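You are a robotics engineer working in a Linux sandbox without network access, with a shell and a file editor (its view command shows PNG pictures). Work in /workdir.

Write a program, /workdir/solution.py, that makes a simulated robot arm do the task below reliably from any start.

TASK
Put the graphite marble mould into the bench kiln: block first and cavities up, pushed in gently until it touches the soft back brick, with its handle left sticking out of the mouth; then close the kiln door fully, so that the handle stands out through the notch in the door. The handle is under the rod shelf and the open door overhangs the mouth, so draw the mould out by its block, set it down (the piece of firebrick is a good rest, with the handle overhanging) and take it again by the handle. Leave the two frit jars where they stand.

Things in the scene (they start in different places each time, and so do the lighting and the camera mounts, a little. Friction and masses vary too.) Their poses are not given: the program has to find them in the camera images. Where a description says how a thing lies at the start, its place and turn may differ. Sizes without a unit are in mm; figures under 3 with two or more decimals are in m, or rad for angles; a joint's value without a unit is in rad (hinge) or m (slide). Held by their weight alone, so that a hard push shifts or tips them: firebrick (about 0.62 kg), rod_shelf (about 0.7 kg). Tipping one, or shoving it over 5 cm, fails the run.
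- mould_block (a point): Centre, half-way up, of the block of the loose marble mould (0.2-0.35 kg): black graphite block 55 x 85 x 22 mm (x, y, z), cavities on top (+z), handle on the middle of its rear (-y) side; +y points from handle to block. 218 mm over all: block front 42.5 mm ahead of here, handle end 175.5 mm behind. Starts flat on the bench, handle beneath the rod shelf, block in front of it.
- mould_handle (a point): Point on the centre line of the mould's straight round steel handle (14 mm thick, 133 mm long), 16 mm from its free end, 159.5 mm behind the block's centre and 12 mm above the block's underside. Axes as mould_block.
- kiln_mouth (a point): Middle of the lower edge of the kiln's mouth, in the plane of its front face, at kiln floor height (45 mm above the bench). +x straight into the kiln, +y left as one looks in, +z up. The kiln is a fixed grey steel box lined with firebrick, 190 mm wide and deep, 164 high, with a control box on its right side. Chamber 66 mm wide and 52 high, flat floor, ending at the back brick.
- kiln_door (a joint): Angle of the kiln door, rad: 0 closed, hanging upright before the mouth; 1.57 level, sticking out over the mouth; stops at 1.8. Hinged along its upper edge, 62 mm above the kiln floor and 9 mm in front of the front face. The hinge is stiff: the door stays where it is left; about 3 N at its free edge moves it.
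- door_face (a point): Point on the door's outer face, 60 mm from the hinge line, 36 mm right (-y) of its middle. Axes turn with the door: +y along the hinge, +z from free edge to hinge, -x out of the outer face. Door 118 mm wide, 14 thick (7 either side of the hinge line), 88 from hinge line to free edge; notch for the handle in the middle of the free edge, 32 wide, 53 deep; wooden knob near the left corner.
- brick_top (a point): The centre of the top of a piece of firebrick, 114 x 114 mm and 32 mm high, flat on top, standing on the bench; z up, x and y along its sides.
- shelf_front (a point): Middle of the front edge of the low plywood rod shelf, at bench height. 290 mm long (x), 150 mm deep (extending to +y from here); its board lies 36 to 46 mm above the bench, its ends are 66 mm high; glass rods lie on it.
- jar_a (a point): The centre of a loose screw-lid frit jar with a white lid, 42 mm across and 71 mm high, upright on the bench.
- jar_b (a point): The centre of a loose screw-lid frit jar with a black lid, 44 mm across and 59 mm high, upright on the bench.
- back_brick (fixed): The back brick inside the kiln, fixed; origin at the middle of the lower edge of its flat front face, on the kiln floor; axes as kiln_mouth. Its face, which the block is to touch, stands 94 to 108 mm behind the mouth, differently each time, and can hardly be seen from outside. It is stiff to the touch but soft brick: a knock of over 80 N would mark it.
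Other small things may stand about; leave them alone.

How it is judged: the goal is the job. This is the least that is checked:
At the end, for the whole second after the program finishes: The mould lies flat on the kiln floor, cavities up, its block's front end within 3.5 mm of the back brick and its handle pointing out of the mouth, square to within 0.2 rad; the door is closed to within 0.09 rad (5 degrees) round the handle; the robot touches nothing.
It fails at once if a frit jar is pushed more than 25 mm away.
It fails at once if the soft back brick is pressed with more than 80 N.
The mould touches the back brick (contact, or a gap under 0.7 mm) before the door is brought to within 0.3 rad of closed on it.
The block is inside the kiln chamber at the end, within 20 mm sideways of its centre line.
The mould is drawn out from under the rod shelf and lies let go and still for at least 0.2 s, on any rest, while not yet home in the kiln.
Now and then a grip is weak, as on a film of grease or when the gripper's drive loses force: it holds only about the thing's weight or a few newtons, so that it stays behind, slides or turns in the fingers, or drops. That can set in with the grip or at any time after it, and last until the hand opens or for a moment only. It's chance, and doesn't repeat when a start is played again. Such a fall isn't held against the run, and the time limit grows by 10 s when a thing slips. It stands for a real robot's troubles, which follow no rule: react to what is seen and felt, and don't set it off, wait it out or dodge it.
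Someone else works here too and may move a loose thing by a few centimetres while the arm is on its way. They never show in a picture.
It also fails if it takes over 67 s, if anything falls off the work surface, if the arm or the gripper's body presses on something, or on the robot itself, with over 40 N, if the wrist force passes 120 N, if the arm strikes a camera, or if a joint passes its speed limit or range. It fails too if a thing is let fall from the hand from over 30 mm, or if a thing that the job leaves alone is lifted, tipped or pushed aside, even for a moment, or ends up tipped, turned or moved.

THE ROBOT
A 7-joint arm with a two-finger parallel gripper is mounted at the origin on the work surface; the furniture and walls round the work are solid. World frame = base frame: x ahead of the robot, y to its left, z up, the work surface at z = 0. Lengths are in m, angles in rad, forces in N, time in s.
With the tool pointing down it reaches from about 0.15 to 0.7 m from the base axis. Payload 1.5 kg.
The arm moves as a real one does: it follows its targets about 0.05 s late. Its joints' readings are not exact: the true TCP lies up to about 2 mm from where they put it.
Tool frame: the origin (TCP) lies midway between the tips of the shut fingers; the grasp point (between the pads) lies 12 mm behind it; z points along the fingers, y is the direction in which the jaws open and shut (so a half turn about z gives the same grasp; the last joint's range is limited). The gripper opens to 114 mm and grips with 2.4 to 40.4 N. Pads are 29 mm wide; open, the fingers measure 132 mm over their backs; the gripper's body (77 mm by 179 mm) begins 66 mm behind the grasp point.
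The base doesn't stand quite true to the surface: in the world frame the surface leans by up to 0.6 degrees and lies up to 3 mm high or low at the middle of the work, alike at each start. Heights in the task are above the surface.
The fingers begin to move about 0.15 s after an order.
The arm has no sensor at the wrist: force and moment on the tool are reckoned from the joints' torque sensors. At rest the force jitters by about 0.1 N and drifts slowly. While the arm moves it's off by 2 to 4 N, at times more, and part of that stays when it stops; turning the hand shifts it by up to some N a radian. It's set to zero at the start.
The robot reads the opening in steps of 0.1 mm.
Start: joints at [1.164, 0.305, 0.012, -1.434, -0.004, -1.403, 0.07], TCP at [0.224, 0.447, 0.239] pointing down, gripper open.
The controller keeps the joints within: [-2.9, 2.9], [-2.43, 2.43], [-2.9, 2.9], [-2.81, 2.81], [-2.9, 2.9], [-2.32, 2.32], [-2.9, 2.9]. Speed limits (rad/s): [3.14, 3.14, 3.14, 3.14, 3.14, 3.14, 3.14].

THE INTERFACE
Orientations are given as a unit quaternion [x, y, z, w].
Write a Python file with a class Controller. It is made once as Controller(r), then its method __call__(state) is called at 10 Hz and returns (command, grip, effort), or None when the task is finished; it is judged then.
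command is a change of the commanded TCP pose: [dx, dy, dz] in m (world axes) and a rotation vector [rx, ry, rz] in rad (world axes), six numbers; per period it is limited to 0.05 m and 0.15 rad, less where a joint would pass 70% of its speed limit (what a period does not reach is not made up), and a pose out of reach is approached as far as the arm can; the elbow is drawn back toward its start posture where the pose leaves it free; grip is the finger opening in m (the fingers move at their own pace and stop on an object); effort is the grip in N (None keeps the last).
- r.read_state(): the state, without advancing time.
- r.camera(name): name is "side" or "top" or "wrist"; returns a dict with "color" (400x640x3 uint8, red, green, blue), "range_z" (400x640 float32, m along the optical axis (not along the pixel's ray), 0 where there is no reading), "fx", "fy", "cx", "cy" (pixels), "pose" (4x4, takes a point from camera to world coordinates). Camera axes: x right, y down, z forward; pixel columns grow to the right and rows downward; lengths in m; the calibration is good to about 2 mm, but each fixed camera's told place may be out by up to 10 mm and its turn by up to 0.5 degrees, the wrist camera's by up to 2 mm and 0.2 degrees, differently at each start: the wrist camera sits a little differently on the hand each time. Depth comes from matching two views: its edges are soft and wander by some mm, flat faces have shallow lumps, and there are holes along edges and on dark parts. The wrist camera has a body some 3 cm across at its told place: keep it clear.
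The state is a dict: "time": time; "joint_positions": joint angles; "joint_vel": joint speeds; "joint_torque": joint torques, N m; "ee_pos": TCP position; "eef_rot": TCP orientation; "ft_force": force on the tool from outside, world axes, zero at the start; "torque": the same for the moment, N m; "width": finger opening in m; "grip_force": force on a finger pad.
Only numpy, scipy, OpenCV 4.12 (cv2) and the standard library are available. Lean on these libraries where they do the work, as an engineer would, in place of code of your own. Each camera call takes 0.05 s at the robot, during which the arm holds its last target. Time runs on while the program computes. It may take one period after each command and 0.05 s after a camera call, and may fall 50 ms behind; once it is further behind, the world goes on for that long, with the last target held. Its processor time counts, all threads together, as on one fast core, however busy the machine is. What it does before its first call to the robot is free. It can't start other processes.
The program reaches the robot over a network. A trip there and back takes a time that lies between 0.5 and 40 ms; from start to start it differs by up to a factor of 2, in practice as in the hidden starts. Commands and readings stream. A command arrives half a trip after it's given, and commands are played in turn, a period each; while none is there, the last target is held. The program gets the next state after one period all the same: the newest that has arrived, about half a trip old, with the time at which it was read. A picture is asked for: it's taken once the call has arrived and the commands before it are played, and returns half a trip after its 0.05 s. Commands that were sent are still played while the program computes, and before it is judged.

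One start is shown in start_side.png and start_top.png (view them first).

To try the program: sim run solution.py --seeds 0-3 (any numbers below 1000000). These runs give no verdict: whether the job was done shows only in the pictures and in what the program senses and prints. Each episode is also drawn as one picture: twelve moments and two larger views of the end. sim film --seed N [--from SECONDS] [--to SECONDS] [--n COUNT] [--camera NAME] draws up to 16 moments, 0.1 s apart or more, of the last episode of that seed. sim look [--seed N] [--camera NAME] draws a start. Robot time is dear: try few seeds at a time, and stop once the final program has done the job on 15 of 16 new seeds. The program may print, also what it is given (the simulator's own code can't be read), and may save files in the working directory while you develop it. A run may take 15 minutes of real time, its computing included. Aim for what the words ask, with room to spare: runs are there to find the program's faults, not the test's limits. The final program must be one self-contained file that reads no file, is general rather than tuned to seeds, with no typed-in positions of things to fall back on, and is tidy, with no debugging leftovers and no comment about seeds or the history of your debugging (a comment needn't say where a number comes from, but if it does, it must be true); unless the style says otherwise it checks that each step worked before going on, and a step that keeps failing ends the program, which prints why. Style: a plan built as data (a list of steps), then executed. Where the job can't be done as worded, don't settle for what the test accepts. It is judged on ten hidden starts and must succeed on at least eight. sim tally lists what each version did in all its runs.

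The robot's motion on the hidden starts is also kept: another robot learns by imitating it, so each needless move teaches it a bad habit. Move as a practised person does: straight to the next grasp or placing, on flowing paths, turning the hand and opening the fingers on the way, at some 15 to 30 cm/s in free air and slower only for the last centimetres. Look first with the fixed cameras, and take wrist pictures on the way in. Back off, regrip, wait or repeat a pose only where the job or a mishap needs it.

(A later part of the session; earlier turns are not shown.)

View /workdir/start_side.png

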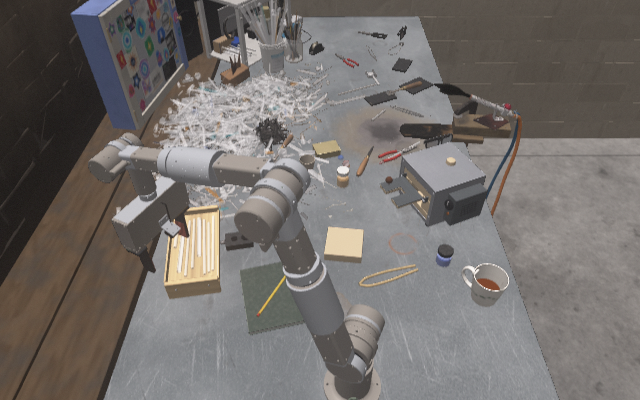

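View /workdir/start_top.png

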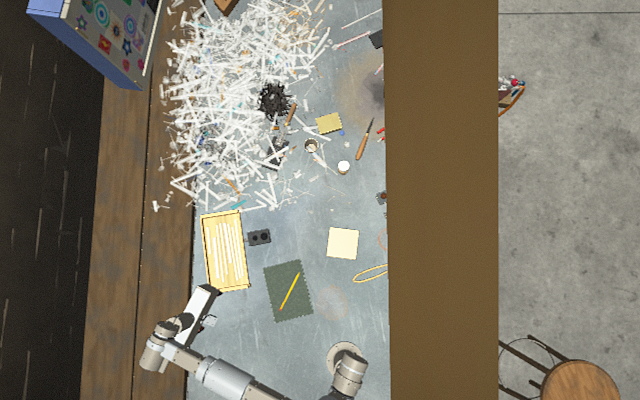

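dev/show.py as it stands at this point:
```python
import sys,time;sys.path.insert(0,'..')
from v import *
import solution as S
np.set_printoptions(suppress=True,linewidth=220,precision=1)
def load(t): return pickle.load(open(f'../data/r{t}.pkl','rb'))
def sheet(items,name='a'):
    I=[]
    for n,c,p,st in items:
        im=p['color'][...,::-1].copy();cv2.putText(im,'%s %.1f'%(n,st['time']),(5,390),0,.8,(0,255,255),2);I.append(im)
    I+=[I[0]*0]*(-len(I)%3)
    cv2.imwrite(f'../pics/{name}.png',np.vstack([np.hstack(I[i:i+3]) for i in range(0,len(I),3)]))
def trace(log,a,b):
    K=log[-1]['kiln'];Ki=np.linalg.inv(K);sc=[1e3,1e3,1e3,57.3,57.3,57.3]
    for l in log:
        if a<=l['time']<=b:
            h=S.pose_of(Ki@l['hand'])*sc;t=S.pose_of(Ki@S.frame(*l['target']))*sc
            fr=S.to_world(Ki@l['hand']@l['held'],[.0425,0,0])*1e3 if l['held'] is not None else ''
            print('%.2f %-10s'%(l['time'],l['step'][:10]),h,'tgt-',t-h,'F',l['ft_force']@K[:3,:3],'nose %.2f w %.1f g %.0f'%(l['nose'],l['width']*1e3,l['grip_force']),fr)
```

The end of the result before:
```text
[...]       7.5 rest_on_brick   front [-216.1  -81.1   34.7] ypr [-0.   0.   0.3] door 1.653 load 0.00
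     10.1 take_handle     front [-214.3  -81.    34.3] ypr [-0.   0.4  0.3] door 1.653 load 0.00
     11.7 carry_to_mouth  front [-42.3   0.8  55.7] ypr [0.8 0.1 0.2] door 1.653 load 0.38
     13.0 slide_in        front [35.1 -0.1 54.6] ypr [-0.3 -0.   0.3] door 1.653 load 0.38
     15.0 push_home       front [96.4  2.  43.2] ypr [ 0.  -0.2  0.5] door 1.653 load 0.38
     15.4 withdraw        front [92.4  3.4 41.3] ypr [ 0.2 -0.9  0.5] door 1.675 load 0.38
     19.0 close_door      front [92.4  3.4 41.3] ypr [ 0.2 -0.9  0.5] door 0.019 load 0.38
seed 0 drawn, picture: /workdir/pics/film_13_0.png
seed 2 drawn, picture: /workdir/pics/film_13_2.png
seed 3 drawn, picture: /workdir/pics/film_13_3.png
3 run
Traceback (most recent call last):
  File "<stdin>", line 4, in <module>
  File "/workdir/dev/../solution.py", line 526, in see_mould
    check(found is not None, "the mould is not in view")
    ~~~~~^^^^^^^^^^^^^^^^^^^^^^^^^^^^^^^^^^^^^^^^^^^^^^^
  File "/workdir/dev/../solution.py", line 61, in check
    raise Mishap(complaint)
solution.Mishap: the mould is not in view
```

```bash
cd /workdir/dev; python3 - <<'E'
from show import *
l,p=load('530514');trace(l,9.2,10.4);print();trace(l,12.9,14.6);print();trace(l,17.2,23.4)
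sheet([q for q in p if q[1]=='wrist'][5:17])
for tag in('530514','079121','011156'):
  l,p=load(tag);K=l[-1]['kiln'];n,c,q,st=[x for x in p if x[0]=='withdraw'][0];v=S.View(q);Q=S.to_local(K,v.cloud(1)[0])*1e3
  s=(Q[:,2]>30)&(Q[:,2]<72)&(abs(Q[:,1])<15)&(Q[:,0]>-140)&(Q[:,0]<-20);Q=Q[s]
  print(tag,[(x,round(np.percentile(Q[abs(Q[:,0]-x)<1.5,2],90),1)) for x in range(-132,-20,3) if (abs(Q[:,0]-x)<1.5).any()])
  s=abs(Q[:,0]+80)<15;print([(y,round(np.median(Q[s&(abs(Q[:,1]-y)<.5),2]),1)) for y in range(-10,12) if (s&(abs(Q[:,1]-y)<.5)).any()])
E
```

View /workdir/pics/a.png

```text
9.29 take_handl [-370.5 -108.4   41.7   -2.9   40.1    0.1] tgt- [-1.4 -0.6  0.5  0.4  0.  -0.1] F [ 0.4 -1.6 -0.8] nose 0.48 w 40.4 g 0 
9.39 take_handl [-370.4 -108.2   41.7   -2.9   40.1    0.2] tgt- [-1.5 -0.8  0.5  0.4 -0.  -0.2] F [-0.2 -2.2 -0.4] nose 0.40 w 38.2 g 0 
9.49 take_handl [-370.3 -108.1   41.8   -2.9   40.1    0.2] tgt- [-1.5 -0.9  0.4  0.4 -0.  -0.2] F [ 0.3 -2.4  0.3] nose 0.46 w 28.7 g 0 
9.59 take_handl [-370.3 -108.1   41.8   -2.9   40.1    0.2] tgt- [-1.5 -0.9  0.4  0.4 -0.  -0.2] F [ 0.1 -2.6  0.5] nose 0.56 w 17.5 g 0 
9.69 carry_to_m [-370.4 -108.2   41.8   -2.6   40.2    0.1] tgt- [-1.4 -0.8  3.2  0.1  0.2 -0.1] F [ 0.6 -1.1  0.5] nose 0.60 w 13.3 g 40 [-173.  -117.7   31.7]
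9.79 carry_to_m [-370.4 -108.6   42.1   -2.4   40.3   -0.1] tgt- [-1.4 -0.4  9.5 -0.1  0.6  0.1] F [-0.  -1.3 -1. ] nose 0.58 w 13.3 g 40 [-172.9 -117.8   32.2]
9.89 carry_to_m [-370.7 -110.8   43.8   -2.2   40.6   -0.5] tgt- [-0.9  2.2 14.5 -0.3  0.7  0.5] F [ 1.1 -2.3 -5. ] nose 0.60 w 13.3 g 40 [-173.1 -120.1   35.3]
9.99 carry_to_m [-371.3 -111.4   49.5   -2.6   41.3   -0.3] tgt- [ 2.1  6.2 14.   0.1  0.4  0.3] F [ 0.3 -1.8 -2.8] nose 0.73 w 13.3 g 40 [-173.7 -121.6   43.3]
10.09 recover    [-372.8 -109.4   56.6   -2.3   41.6   -0.2] tgt- [ 2.1  4.3  0.5 -0.2 -0.4  0.2] F [ 0.6 -0.6 -4.1] nose 0.69 w 13.3 g 40 [-175.5 -119.    48.7]
10.32 recover    [-372.1 -105.7   60.7   -2.7   41.5    0.3] tgt- [-0.1  0.6 -9.9  0.2 -0.8 -0.3] F [ 0.5 -1.9 -2.7] nose 0.63 w 13.3 g 40 [-174.8 -115.4   52.4]

12.94 take_handl [-374.6 -104.    43.7   -3.    40.     0.2] tgt- [ 0.3 -0.4 -1.2  0.3  0.1 -0.2] F [ 0.4 -1.4 -0.5] nose 0.54 w 40.0 g 0 
13.04 take_handl [-374.1 -104.2   42.3   -2.9   40.1    0.1] tgt- [-0.2 -0.2  0.1  0.2  0.  -0.1] F [-0.6 -1.1 -1.2] nose 0.31 w 40.0 g 0 
13.14 take_handl [-374.  -104.1   42.2   -2.9   40.1    0.1] tgt- [-0.3 -0.3  0.2  0.2  0.  -0.1] F [ 0.1 -2.  -0.2] nose 0.30 w 38.1 g 0 
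13.24 take_handl [-374.  -104.1   42.1   -2.9   40.1    0.1] tgt- [-0.3 -0.3  0.3  0.2  0.  -0.1] F [ 0.1 -2.2 -0.2] nose 0.44 w 28.7 g 0 
13.34 take_handl [-374.  -104.1   42.1   -2.9   40.1    0.2] tgt- [-0.3 -0.3  0.3  0.2  0.  -0.2] F [-0.1 -1.9  0.1] nose 0.46 w 17.5 g 0 
13.44 carry_to_m [-374.  -103.8   42.1   -2.8   40.1    0.1] tgt- [-0.4 -0.6  3.1  0.1  0.2 -0.1] F [ 0.8 -2.6 -0.2] nose 0.53 w 13.3 g 40 [-175.5 -113.8   31.7]
13.54 carry_to_m [-373.9 -104.    42.2   -2.7   40.2    0. ] tgt- [-0.4 -0.4  9.4  0.   0.7 -0. ] F [-0.4 -2.7 -1.1] nose 0.55 w 13.3 g 40 [-175.4 -114.    31.9]
13.64 carry_to_m [-373.  -106.1   44.1   -2.9   40.6   -0.2] tgt- [-1.1  2.  14.1  0.2  0.8  0.2] F [-0.3  0.2 -2.8] nose 0.62 w 13.3 g 40 [-174.5 -117.3   35.2]
13.74 carry_to_m [-373.1 -106.3   49.5   -3.1   41.3   -0.2] tgt- [ 1.3  5.3 14.1  0.4  0.4  0.2] F [ 0.4 -0.7 -3.8] nose 0.66 w 13.3 g 40 [-174.5 -117.8   43. ]
13.84 carry_to_m [-373.8 -104.6   56.    -2.4   41.7   -0.4] tgt- [ 7.9 12.2  7.8 -0.3 -0.1  0.4] F [ 1.5 -1.  -3.1] nose 0.75 w 13.3 g 40 [-175.3 -114.9   48. ]
14.01 carry_to_m [-373.8  -99.8   61.    -2.9   41.5    0.2] tgt- [17.  20.6  3.2  0.4  0.  -0.2] F [-0.4 -3.7 -5.3] nose 0.82 w 13.3 g 40 [-175.3 -110.5   52.4]
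14.11 carry_to_m [-364.9  -87.4   65.8   -2.8   41.5    0.4] tgt- [19.4 24.4 -1.1  0.4 -0.1 -0.4] F [-0.5 -2.7 -1.8] nose 0.71 w 13.3 g 40 [-166.4  -97.2   57.2]
14.21 carry_to_m [-353.3  -71.7   66.8   -2.4   41.3    0.2] tgt- [ 0.  0.  0.  0.  0. -0.] F [-2.1 -1.8 -3.2] nose 0.53 w 13.3 g 40 [-154.8  -80.7   57.4]
14.31 recover    [-340.   -61.4   68.9   -3.2   41.6    0.6] tgt- [-13.9 -10.2  -4.8   0.8  -0.5  -0.5] F [ 2.5  2.4 -3. ] nose 0.63 w 13.3 g 40 [-141.5  -71.1   59.2]
14.47 recover    [-356.6  -71.2   64.3   -2.1   40.9    0. ] tgt- [ 1.5 -0.4 -6.6 -0.3 -0.   0.1] F [-1.4 -1.8 -3.3] nose 0.86 w 13.3 g 40 [-158.2  -78.5   52. ]
14.57 recover    [-354.   -70.    63.2   -3.    40.9    0.6] tgt- [ -2.5  -1.6 -12.    0.5  -0.4  -0.5] F [-1.8 -1.9 -1.3] nose 0.73 w 13.3 g 40 [-155.6  -78.9   51.1]

17.20 take_handl [-359.   -71.3   44.3   -2.8   39.9    0.3] tgt- [ 0.5 -0.5 -1.9  0.4  0.2 -0.3] F [-0.9 -2.1 -1. ] nose 0.22 w 40.0 g 0 
17.30 take_handl [-357.2  -71.1   43.2   -2.8   40.1    0.2] tgt- [-1.3 -0.7 -0.7  0.4  0.1 -0.2] F [ 0.1 -1.4 -0.6] nose 0.29 w 40.0 g 0 
17.40 take_handl [-357.7  -71.3   42.7   -2.7   40.1    0.2] tgt- [-0.8 -0.5 -0.2  0.3  0.  -0.2] F [-0.6 -2.2 -0.4] nose 0.36 w 38.1 g 0 
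17.50 take_handl [-357.7  -71.3   42.4   -2.7   40.1    0.2] tgt- [-0.9 -0.5  0.1  0.3  0.  -0.2] F [ 0.  -1.2 -1.3] nose 0.31 w 28.7 g 0 
17.60 take_handl [-357.4  -71.2   42.2   -2.7   40.1    0.2] tgt- [-1.1 -0.6  0.3  0.3  0.  -0.2] F [ 0.1 -1.3 -0.6] nose 0.35 w 17.5 g 0 
17.70 carry_to_m [-357.3  -71.    42.2   -2.6   40.1    0.1] tgt- [-1.2 -0.8  3.2  0.2  0.2 -0.1] F [-0.6 -1.2 -0.5] nose 0.36 w 13.3 g 40 [-159.6  -80.2   31.6]
17.80 carry_to_m [-357.3  -71.4   42.4   -2.4   40.2   -0. ] tgt- [-1.3 -0.4  9.6  0.   0.7  0. ] F [-0.2 -2.2 -1. ] nose 0.40 w 13.3 g 40 [-159.6  -80.3   32. ]
17.90 carry_to_m [-357.7  -73.7   44.2   -2.4   40.5   -0.4] tgt- [-0.5  2.3 14.6  0.   0.9  0.4] F [-0.3 -1.7 -3.4] nose 0.59 w 13.3 g 40 [-160.   -83.4   35. ]
18.00 carry_to_m [-358.5  -74.    49.7   -2.5   41.2   -0.2] tgt- [ 3.2  6.  14.3  0.1  0.5  0.2] F [ 0.1 -1.  -3.4] nose 0.65 w 13.3 g 40 [-160.7  -83.9   43. ]
18.10 carry_to_m [-359.8  -72.5   56.1   -1.8   41.7   -0.5] tgt- [10.4 12.3  8.2 -0.6 -0.1  0.5] F [-0.3 -2.2 -3.8] nose 0.57 w 13.3 g 40 [-162.2  -80.8   48.2]
18.27 carry_to_m [-356.6  -66.8   61.6   -2.6   41.6    0.2] tgt- [16.5 18.6  3.1  0.3 -0.1 -0.2] F [-1.6 -1.9 -3.4] nose 0.58 w 13.3 g 40 [-159.1  -76.4   53.3]
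18.37 carry_to_m [-348.3  -55.8   65.9   -2.6   41.4    0.4] tgt- [19.6 22.4 -0.7  0.3 -0.2 -0.4] F [-2.  -4.5 -1.5] nose 0.60 w 13.3 g 40 [-150.8  -64.8   57.2]
18.47 carry_to_m [-336.3  -41.1   67.7   -2.2   41.2    0.1] tgt- [19.1 22.6 -1.9 -0.1 -0.1 -0.1] F [-0.7 -2.9 -3.1] nose 0.58 w 13.3 g 40 [-138.8  -49.2   58.1]
18.57 carry_to_m [-323.1  -26.1   67.3   -2.4   41.1    0.2] tgt- [17.5 22.6 -1.1  0.3 -0.2 -0.2] F [-1.5 -1.6 -3. ] nose 0.53 w 13.3 g 40 [-125.7  -34.9   57.4]
18.67 carry_to_m [-309.9  -11.    67.2   -2.5   41.     0.1] tgt- [14.9 21.3 -0.5  0.4 -0.2 -0.1] F [ 1.2 -1.2 -3. ] nose 0.70 w 13.3 g 40 [-112.5  -20.2   56.9]
18.77 carry_to_m [-296.4    4.    67.8   -2.6   40.9    0.1] tgt- [10.4 15.7 -0.7  0.5 -0.2 -0.1] F [-1.7 -1.9 -2.2] nose 0.75 w 13.3 g 40 [-99.   -5.5  57. ]
18.87 carry_to_m [-284.1   16.4   68.7   -2.7   40.9    0.2] tgt- [ 9.   7.4 -1.5  0.6 -0.3 -0.2] F [ 0.6 -0.7 -2. ] nose 0.67 w 13.3 g 40 [-86.7   6.6  58. ]
18.97 carry_to_m [-276.8   22.2   67.7   -2.7   40.7    0.2] tgt- [11.5  1.6 -0.4  0.7 -0.  -0.2] F [-1.4 -2.1 -3.6] nose 0.62 w 13.3 g 40 [-79.5  12.4  56.2]
19.07 carry_to_m [-269.5   25.9   66.1   -2.4   40.6    0.3] tgt- [13.  -2.5  1.1  0.4  0.  -0.3] F [-0.2 -0.6 -2.4] nose 0.56 w 13.3 g 40 [-72.1  17.3  54.5]
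19.17 carry_to_m [-261.9   23.4   62.6   -2.6   40.6    0.1] tgt- [13.4 -0.3  4.6  0.5  0.  -0.1] F [-1.7 -2.4 -4.5] nose 0.50 w 13.3 g 40 [-64.6  13.7  50.9]
19.27 slide_in   [-253.7   23.4   63.7   -2.1   40.7   -0.1] tgt- [10.3 -4.5  3.8  0.5 -0.1  0.1] F [-0.4 -1.5 -2.3] nose 0.55 w 13.3 g 40 [-56.5  15.1  52.6]
19.43 slide_in   [-245.9   21.6   65.5   -1.8   40.6   -0.1] tgt- [ 7.7 -6.8  2.4  0.6 -0.   0.1] F [-1.2 -0.4 -3.5] nose 0.66 w 13.3 g 40 [-48.7  14.3  54. ]
19.52 slide_in   [-242.3   16.8   66.2   -1.2   40.6   -0.2] tgt- [ 9.2 -6.2  1.9  0.4 -0.   0.2] F [-0.1 -3.  -2.7] nose 0.63 w 13.3 g 40 [-45.1  11.4  54.8]
19.62 slide_in   [-238.3   12.9   66.7   -0.7   40.5   -0.1] tgt- [10.3 -6.3  1.7  0.3  0.   0.1] F [-0.9 -1.5 -3.2] nose 0.64 w 13.3 g 40 [-41.    9.2  54.9]
19.73 slide_in   [-232.6    8.7   67.3   -0.3   40.5   -0.2] tgt- [10.  -5.8  1.4  0.2 -0.   0.2] F [ 0.1 -1.3 -2.5] nose 0.68 w 13.3 g 40 [-35.3   6.6  55.5]
19.82 slide_in   [-227.1    4.9   67.7   -0.    40.5   -0.1] tgt- [10.  -3.6  1.1  0.2 -0.   0.1] F [-0.5 -0.9 -3. ] nose 0.70 w 13.3 g 40 [-29.7   3.7  55.9]
19.93 slide_in   [-221.8    2.1   68.3   -0.    40.5    0.1] tgt- [10.2 -1.   0.6  0.2 -0.  -0.1] F [-0.5 -1.3 -2.5] nose 0.64 w 13.3 g 40 [-24.5   1.5  56.4]
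20.02 slide_in   [-216.8    1.1   68.3   -0.2   40.4    0.4] tgt- [10.8 -0.   0.5  0.4  0.  -0.4] F [-0.5 -2.  -3.1] nose 0.64 w 13.3 g 40 [-19.5   0.3  56.3]
20.12 slide_in   [-210.5    1.2   68.3    0.2   40.5    0.1] tgt- [11.2 -0.1  0.3 -0.   0.  -0.1] F [-0.6 -1.8 -2.8] nose 0.63 w 13.3 g 40 [-13.2   1.2  56.5]
20.23 slide_in   [-203.9    1.2   68.2    0.4   40.5   -0.1] tgt- [11.2 -0.2  0.3 -0.2  0.   0.1] F [-1.  -2.  -4.1] nose 0.52 w 13.3 g 40 [-6.5  1.5 56.3]
20.32 slide_in   [-196.5    1.2   68.1    0.3   40.5   -0. ] tgt- [10.6 -0.1  0.3 -0.1 -0.   0. ] F [ 0.  -1.4 -2.8] nose 0.57 w 13.3 g 40 [ 0.8  1.2 56.3]
20.43 slide_in   [-189.1    1.2   68.     0.1   40.5    0. ] tgt- [ 9.9 -0.1  0.2  0.  -0.  -0. ] F [-0.1 -1.6 -2.6] nose 0.73 w 13.3 g 40 [ 8.2  0.8 56.1]
20.52 slide_in   [-181.6    1.2   67.8    0.    40.5    0. ] tgt- [ 9.1 -0.1 -0.   0.2 -0.  -0. ] F [ 0.6 -1.9 -3.1] nose 0.77 w 13.3 g 40 [15.7  0.4 56. ]
20.62 slide_in   [-174.1    1.2   67.6   -0.1   40.5    0.1] tgt- [ 8.3 -0.1 -0.4  0.3 -0.  -0.1] F [-0.  -2.1 -3. ] nose 0.73 w 13.3 g 40 [23.2  0.1 55.8]
20.73 slide_in   [-166.9    1.    67.2   -0.2   40.5    0.1] tgt- [ 7.8  0.  -1.   0.3 -0.  -0.1] F [ 0.3 -2.5 -2.2] nose 0.73 w 13.3 g 40 [30.4 -0.2 55.5]
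20.82 push_home  [-161.5    1.2   66.3   -0.1   40.5    0.1] tgt- [ 8.9 -0.1 -1.5  0.3  0.  -0.1] F [-0.2 -2.5 -2. ] nose 0.80 w 13.3 g 40 [35.8  0.3 54.3]
20.93 push_home  [-155.5    1.2   65.2   -0.    40.5    0.1] tgt- [ 9.5 -0.1 -1.8  0.2  0.  -0.1] F [-2.3 -2.7 -2. ] nose 0.65 w 13.3 g 40 [41.8  0.5 53.3]
21.02 push_home  [-149.4    1.1   63.6    0.    40.5    0.1] tgt- [ 9.9 -0.1 -1.7  0.2  0.  -0.1] F [-2.2 -0.7 -2.9] nose 0.43 w 13.3 g 40 [48.   0.6 51.7]
21.12 push_home  [-143.     1.2   62.1    0.    40.5    0.1] tgt- [10.  -0.1 -1.7  0.1 -0.  -0.1] F [-1.1 -1.9 -2.6] nose 0.49 w 13.3 g 40 [54.4  0.6 50.2]
21.23 push_home  [-136.4    1.2   60.6    0.    40.5    0.1] tgt- [10.1 -0.1 -1.8  0.1 -0.  -0.1] F [-1.2 -2.5 -2.4] nose 0.60 w 13.3 g 40 [60.9  0.6 48.8]
21.32 push_home  [-129.8    1.2   59.2    0.    40.5    0.1] tgt- [ 9.6 -0.1 -1.5  0.2 -0.  -0.1] F [-1.  -1.  -2.2] nose 0.64 w 13.3 g 40 [67.5  0.6 47.3]
21.43 push_home  [-123.3    1.1   57.8    0.    40.5    0.1] tgt- [ 7.7 -0.  -0.7  0.2 -0.  -0.1] F [-1.5 -0.7 -2.4] nose 0.60 w 13.3 g 40 [74.   0.5 46. ]
21.52 push_home  [-117.5    1.    57.     0.    40.5    0.1] tgt- [ 4.6  0.   0.1  0.2 -0.  -0.1] F [-0.7 -2.3 -1.9] nose 0.62 w 13.3 g 40 [79.8  0.3 45.3]
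21.62 push_home  [-113.2    1.2   57.4   -0.    40.6    0.1] tgt- [ 2.4 -0.1 -0.3  0.2 -0.1 -0.1] F [ 0.6 -1.1 -1.2] nose 0.74 w 13.7 g 15 [84.1  0.5 46. ]
21.73 push_home  [-111.5    1.3   57.2   -0.    40.5    0.1] tgt- [ 2.7 -0.2 -0.1  0.2 -0.1 -0.1] F [-0.3 -2.3 -0.9] nose 0.72 w 13.7 g 15 [85.8  0.7 45.5]
21.82 push_home  [-110.1    1.4   57.     0.    40.5    0.1] tgt- [ 3.4 -0.3  0.1  0.1 -0.  -0.1] F [ 0.  -1.3 -1.9] nose 0.62 w 13.7 g 15 [87.3  1.  45.2]
21.93 push_home  [-108.7    1.4   56.9    0.1   40.5    0.1] tgt- [ 4.  -0.3  0.1  0.1 -0.  -0.1] F [ 0.5 -1.2 -1.2] nose 0.63 w 13.7 g 15 [88.7  1.2 45.2]
22.02 push_home  [-107.4    1.5   56.8    0.2   40.5    0.1] tgt- [ 4.9 -0.4  0.2  0.  -0.  -0.1] F [ 1.1 -1.6 -1.6] nose 0.72 w 13.7 g 15 [89.9  1.5 45. ]
22.12 push_home  [-105.8    1.6   56.6    0.2   40.5    0.1] tgt- [ 5.4 -0.6  0.4 -0.  -0.  -0.1] F [-1.6 -0.5 -0.5] nose 0.59 w 13.7 g 15 [91.5  1.8 44.8]
22.23 push_home  [-102.6    1.5   56.7    0.2   40.5    0.1] tgt- [ 4.3 -0.4  0.3  0.  -0.  -0.1] F [-1.2 -0.8 -1.5] nose 0.42 w 13.7 g 15 [94.7  1.4 44.9]
22.32 push_home  [-99.9   1.3  56.7   0.1  40.5   0.1] tgt- [ 3.6 -0.2  0.3  0.1 -0.  -0.1] F [-0.3 -1.8 -1.5] nose 0.44 w 13.7 g 15 [97.4  1.  44.9]
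22.43 push_home  [-97.4   1.2  56.6   0.   40.5   0.1] tgt- [ 3.2 -0.2  0.4  0.1 -0.  -0.1] F [ 0.6 -2.3 -2.5] nose 0.50 w 13.7 g 15 [99.9  0.7 44.8]
22.52 push_home  [-95.2   1.2  56.6   0.   40.5   0.1] tgt- [ 3.  -0.1  0.4  0.2 -0.  -0.1] F [-0.3 -2.1 -2.2] nose 0.46 w 13.7 g 15 [102.2   0.6  44.7]
22.62 push_home  [-94.6   1.6  56.1  -0.2  40.3   0.3] tgt- [ 4.5 -0.5  0.8  0.4  0.1 -0.3] F [-2.1 -2.5 -1.6] nose 0.44 w 13.7 g 15 [102.7   0.9  43.8]
22.73 push_home  [-94.4   2.2  55.8  -0.4  40.2   0.6] tgt- [ 6.5 -1.1  1.1  0.6  0.3 -0.6] F [-4.9 -1.5  0.1] nose 0.55 w 13.7 g 15 [102.8   1.2  43. ]
22.82 push_home  [-94.4   2.3  55.6  -0.4  40.1   0.6] tgt- [ 0.  0.  0.  0.  0. -0.] F [-8.1 -2.2  1.2] nose 0.56 w 13.7 g 15 [102.8   1.7  42.5]
22.93 push_home  [-94.4   2.4  55.7  -0.5  40.1   0.8] tgt- [ 0.  -0.  -0.1  0.1  0.  -0.1] F [-6.5 -2.3  0.3] nose 0.51 w 13.7 g 15 
23.02 push_home  [-94.5   2.4  55.9  -0.7  40.2   0.9] tgt- [ 0.1 -0.1 -0.3  0.4 -0.1 -0.3] F [-4.7 -2.  -0.1] nose 0.48 w 13.7 g 15 
23.12 push_home  [-93.1   2.5  56.9  -0.5  40.4   0.8] tgt- [-1.3 -0.2 -1.3  0.2 -0.3 -0.2] F [ 0.7 -2.3  0.8] nose 0.49 w 15.5 g 0 
23.23 withdraw   [-89.7   1.7  56.7  -0.6  40.3   0.6] tgt- [-6.7  0.5  0.7  0.3 -0.2  0. ] F [-1.3 -2.4 -1.5] nose 0.36 w 25.0 g 0 
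23.32 withdraw   [-89.1   1.4  56.8  -0.8  40.3   0.6] tgt- [-12.8   0.5   5.7   0.5  -0.2  -0.1] F [-0.9 -1.8 -1.5] nose 0.18 w 33.6 g 0 
530514 [(-117, np.float64(61.0)), (-114, np.float64(62.3)), (-111, np.float64(63.5)), (-108, np.float64(63.5)), (-105, np.float64(63.1)), (-102, np.float64(63.4)), (-99, np.float64(63.3)), (-96, np.float64(63.6)), (-93, np.float64(63.8)), (-90, np.float64(63.5)), (-87, np.float64(63.2)), (-84, np.float64(63.2)), (-81, np.float64(62.9)), (-78, np.float64(63.0)), (-75, np.float64(62.9)), (-72, np.float64(63.0)), (-69, np.float64(63.0)), (-66, np.float64(63.2)), (-63, np.float64(62.8)), (-60, np.float64(63.0)), (-57, np.float64(62.8)), (-54, np.float64(63.0)), (-51, np.float64(62.7)), (-48, np.float64(62.4)), (-45, np.float64(62.2)), (-42, np.float64(60.9)), (-39, np.float64(60.1)), (-36, np.float64(60.4)), (-33, np.float64(60.1)), (-30, np.float64(60.5)), (-27, np.float64(60.1)), (-24, np.float64(59.8)), (-21, np.float64(62.6))]
[(-5, np.float64(38.7)), (-4, np.float64(52.8)), (-3, np.float64(60.5)), (-2, np.float64(61.6)), (-1, np.float64(62.4)), (0, np.float64(62.7)), (1, np.float64(62.7)), (2, np.float64(62.8)), (3, np.float64(62.8)), (4, np.float64(62.6)), (5, np.float64(62.1)), (6, np.float64(61.3)), (7, np.float64(59.8)), (8, np.float64(55.0)), (9, np.float64(44.8)), (10, np.float64(40.7))]
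079121 [(-114, np.float64(60.3)), (-111, np.float64(62.4)), (-108, np.float64(63.7)), (-105, np.float64(63.9)), (-102, np.float64(63.9)), (-99, np.float64(63.4)), (-96, np.float64(63.4)), (-93, np.float64(63.0)), (-90, np.float64(63.1)), (-87, np.float64(63.2)), (-84, np.float64(63.2)), (-81, np.float64(63.5)), (-78, np.float64(63.7)), (-75, np.float64(63.6)), (-72, np.float64(63.3)), (-69, np.float64(63.3)), (-66, np.float64(63.1)), (-63, np.float64(63.2)), (-60, np.float64(63.3)), (-57, np.float64(63.1)), (-54, np.float64(63.2)), (-51, np.float64(63.2)), (-48, np.float64(62.7)), (-45, np.float64(62.5)), (-42, np.float64(62.8)), (-39, np.float64(62.2)), (-36, np.float64(60.5)), (-33, np.float64(60.6)), (-30, np.float64(60.4)), (-27, np.float64(60.8)), (-24, np.float64(60.8)), (-21, np.float64(60.5))]
[(-5, np.float64(38.7)), (-4, np.float64(55.0)), (-3, np.float64(60.4)), (-2, np.float64(61.8)), (-1, np.float64(62.3)), (0, np.float64(62.7)), (1, np.float64(62.9)), (2, np.float64(63.0)), (3, np.float64(63.0)), (4, np.float64(62.8)), (5, np.float64(62.4)), (6, np.float64(61.8)), (7, np.float64(60.4)), (8, np.float64(57.0)), (9, np.float64(50.9)), (10, np.float64(47.5)), (11, np.float64(35.9))]
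011156 [(-123, np.float64(61.6)), (-120, np.float64(63.1)), (-117, np.float64(63.6)), (-114, np.float64(63.7)), (-111, np.float64(63.7)), (-108, np.float64(63.6)), (-105, np.float64(63.7)), (-102, np.float64(63.8)), (-99, np.float64(63.8)), (-96, np.float64(63.9)), (-93, np.float64(63.6)), (-90, np.float64(63.6)), (-87, np.float64(63.7)), (-84, np.float64(63.7)), (-81, np.float64(63.4)), (-78, np.float64(63.5)), (-75, np.float64(63.5)), (-72, np.float64(63.6)), (-69, np.float64(63.4)), (-66, np.float64(63.1)), (-63, np.float64(63.2)), (-60, np.float64(63.3)), (-57, np.float64(63.1)), (-54, np.float64(63.2)), (-51, np.float64(63.4)), (-48, np.float64(62.4)), (-45, np.float64(60.9)), (-42, np.float64(60.6)), (-39, np.float64(60.4)), (-36, np.float64(60.8)), (-33, np.float64(60.4)), (-30, np.float64(60.4)), (-27, np.float64(60.8)), (-24, np.float64(60.4)), (-21, np.float64(60.5))]
[(-4, np.float64(52.7)), (-3, np.float64(59.6)), (-2, np.float64(61.4)), (-1, np.float64(62.1)), (0, np.float64(62.7)), (1, np.float64(63.0)), (2, np.float64(63.2)), (3, np.float64(63.2)), (4, np.float64(63.1)), (5, np.float64(62.7)), (6, np.float64(62.3)), (7, np.float64(61.1)), (8, np.float64(59.2)), (9, np.float64(53.4)), (10, np.float64(48.2)), (11, np.float64(42.3))]
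```

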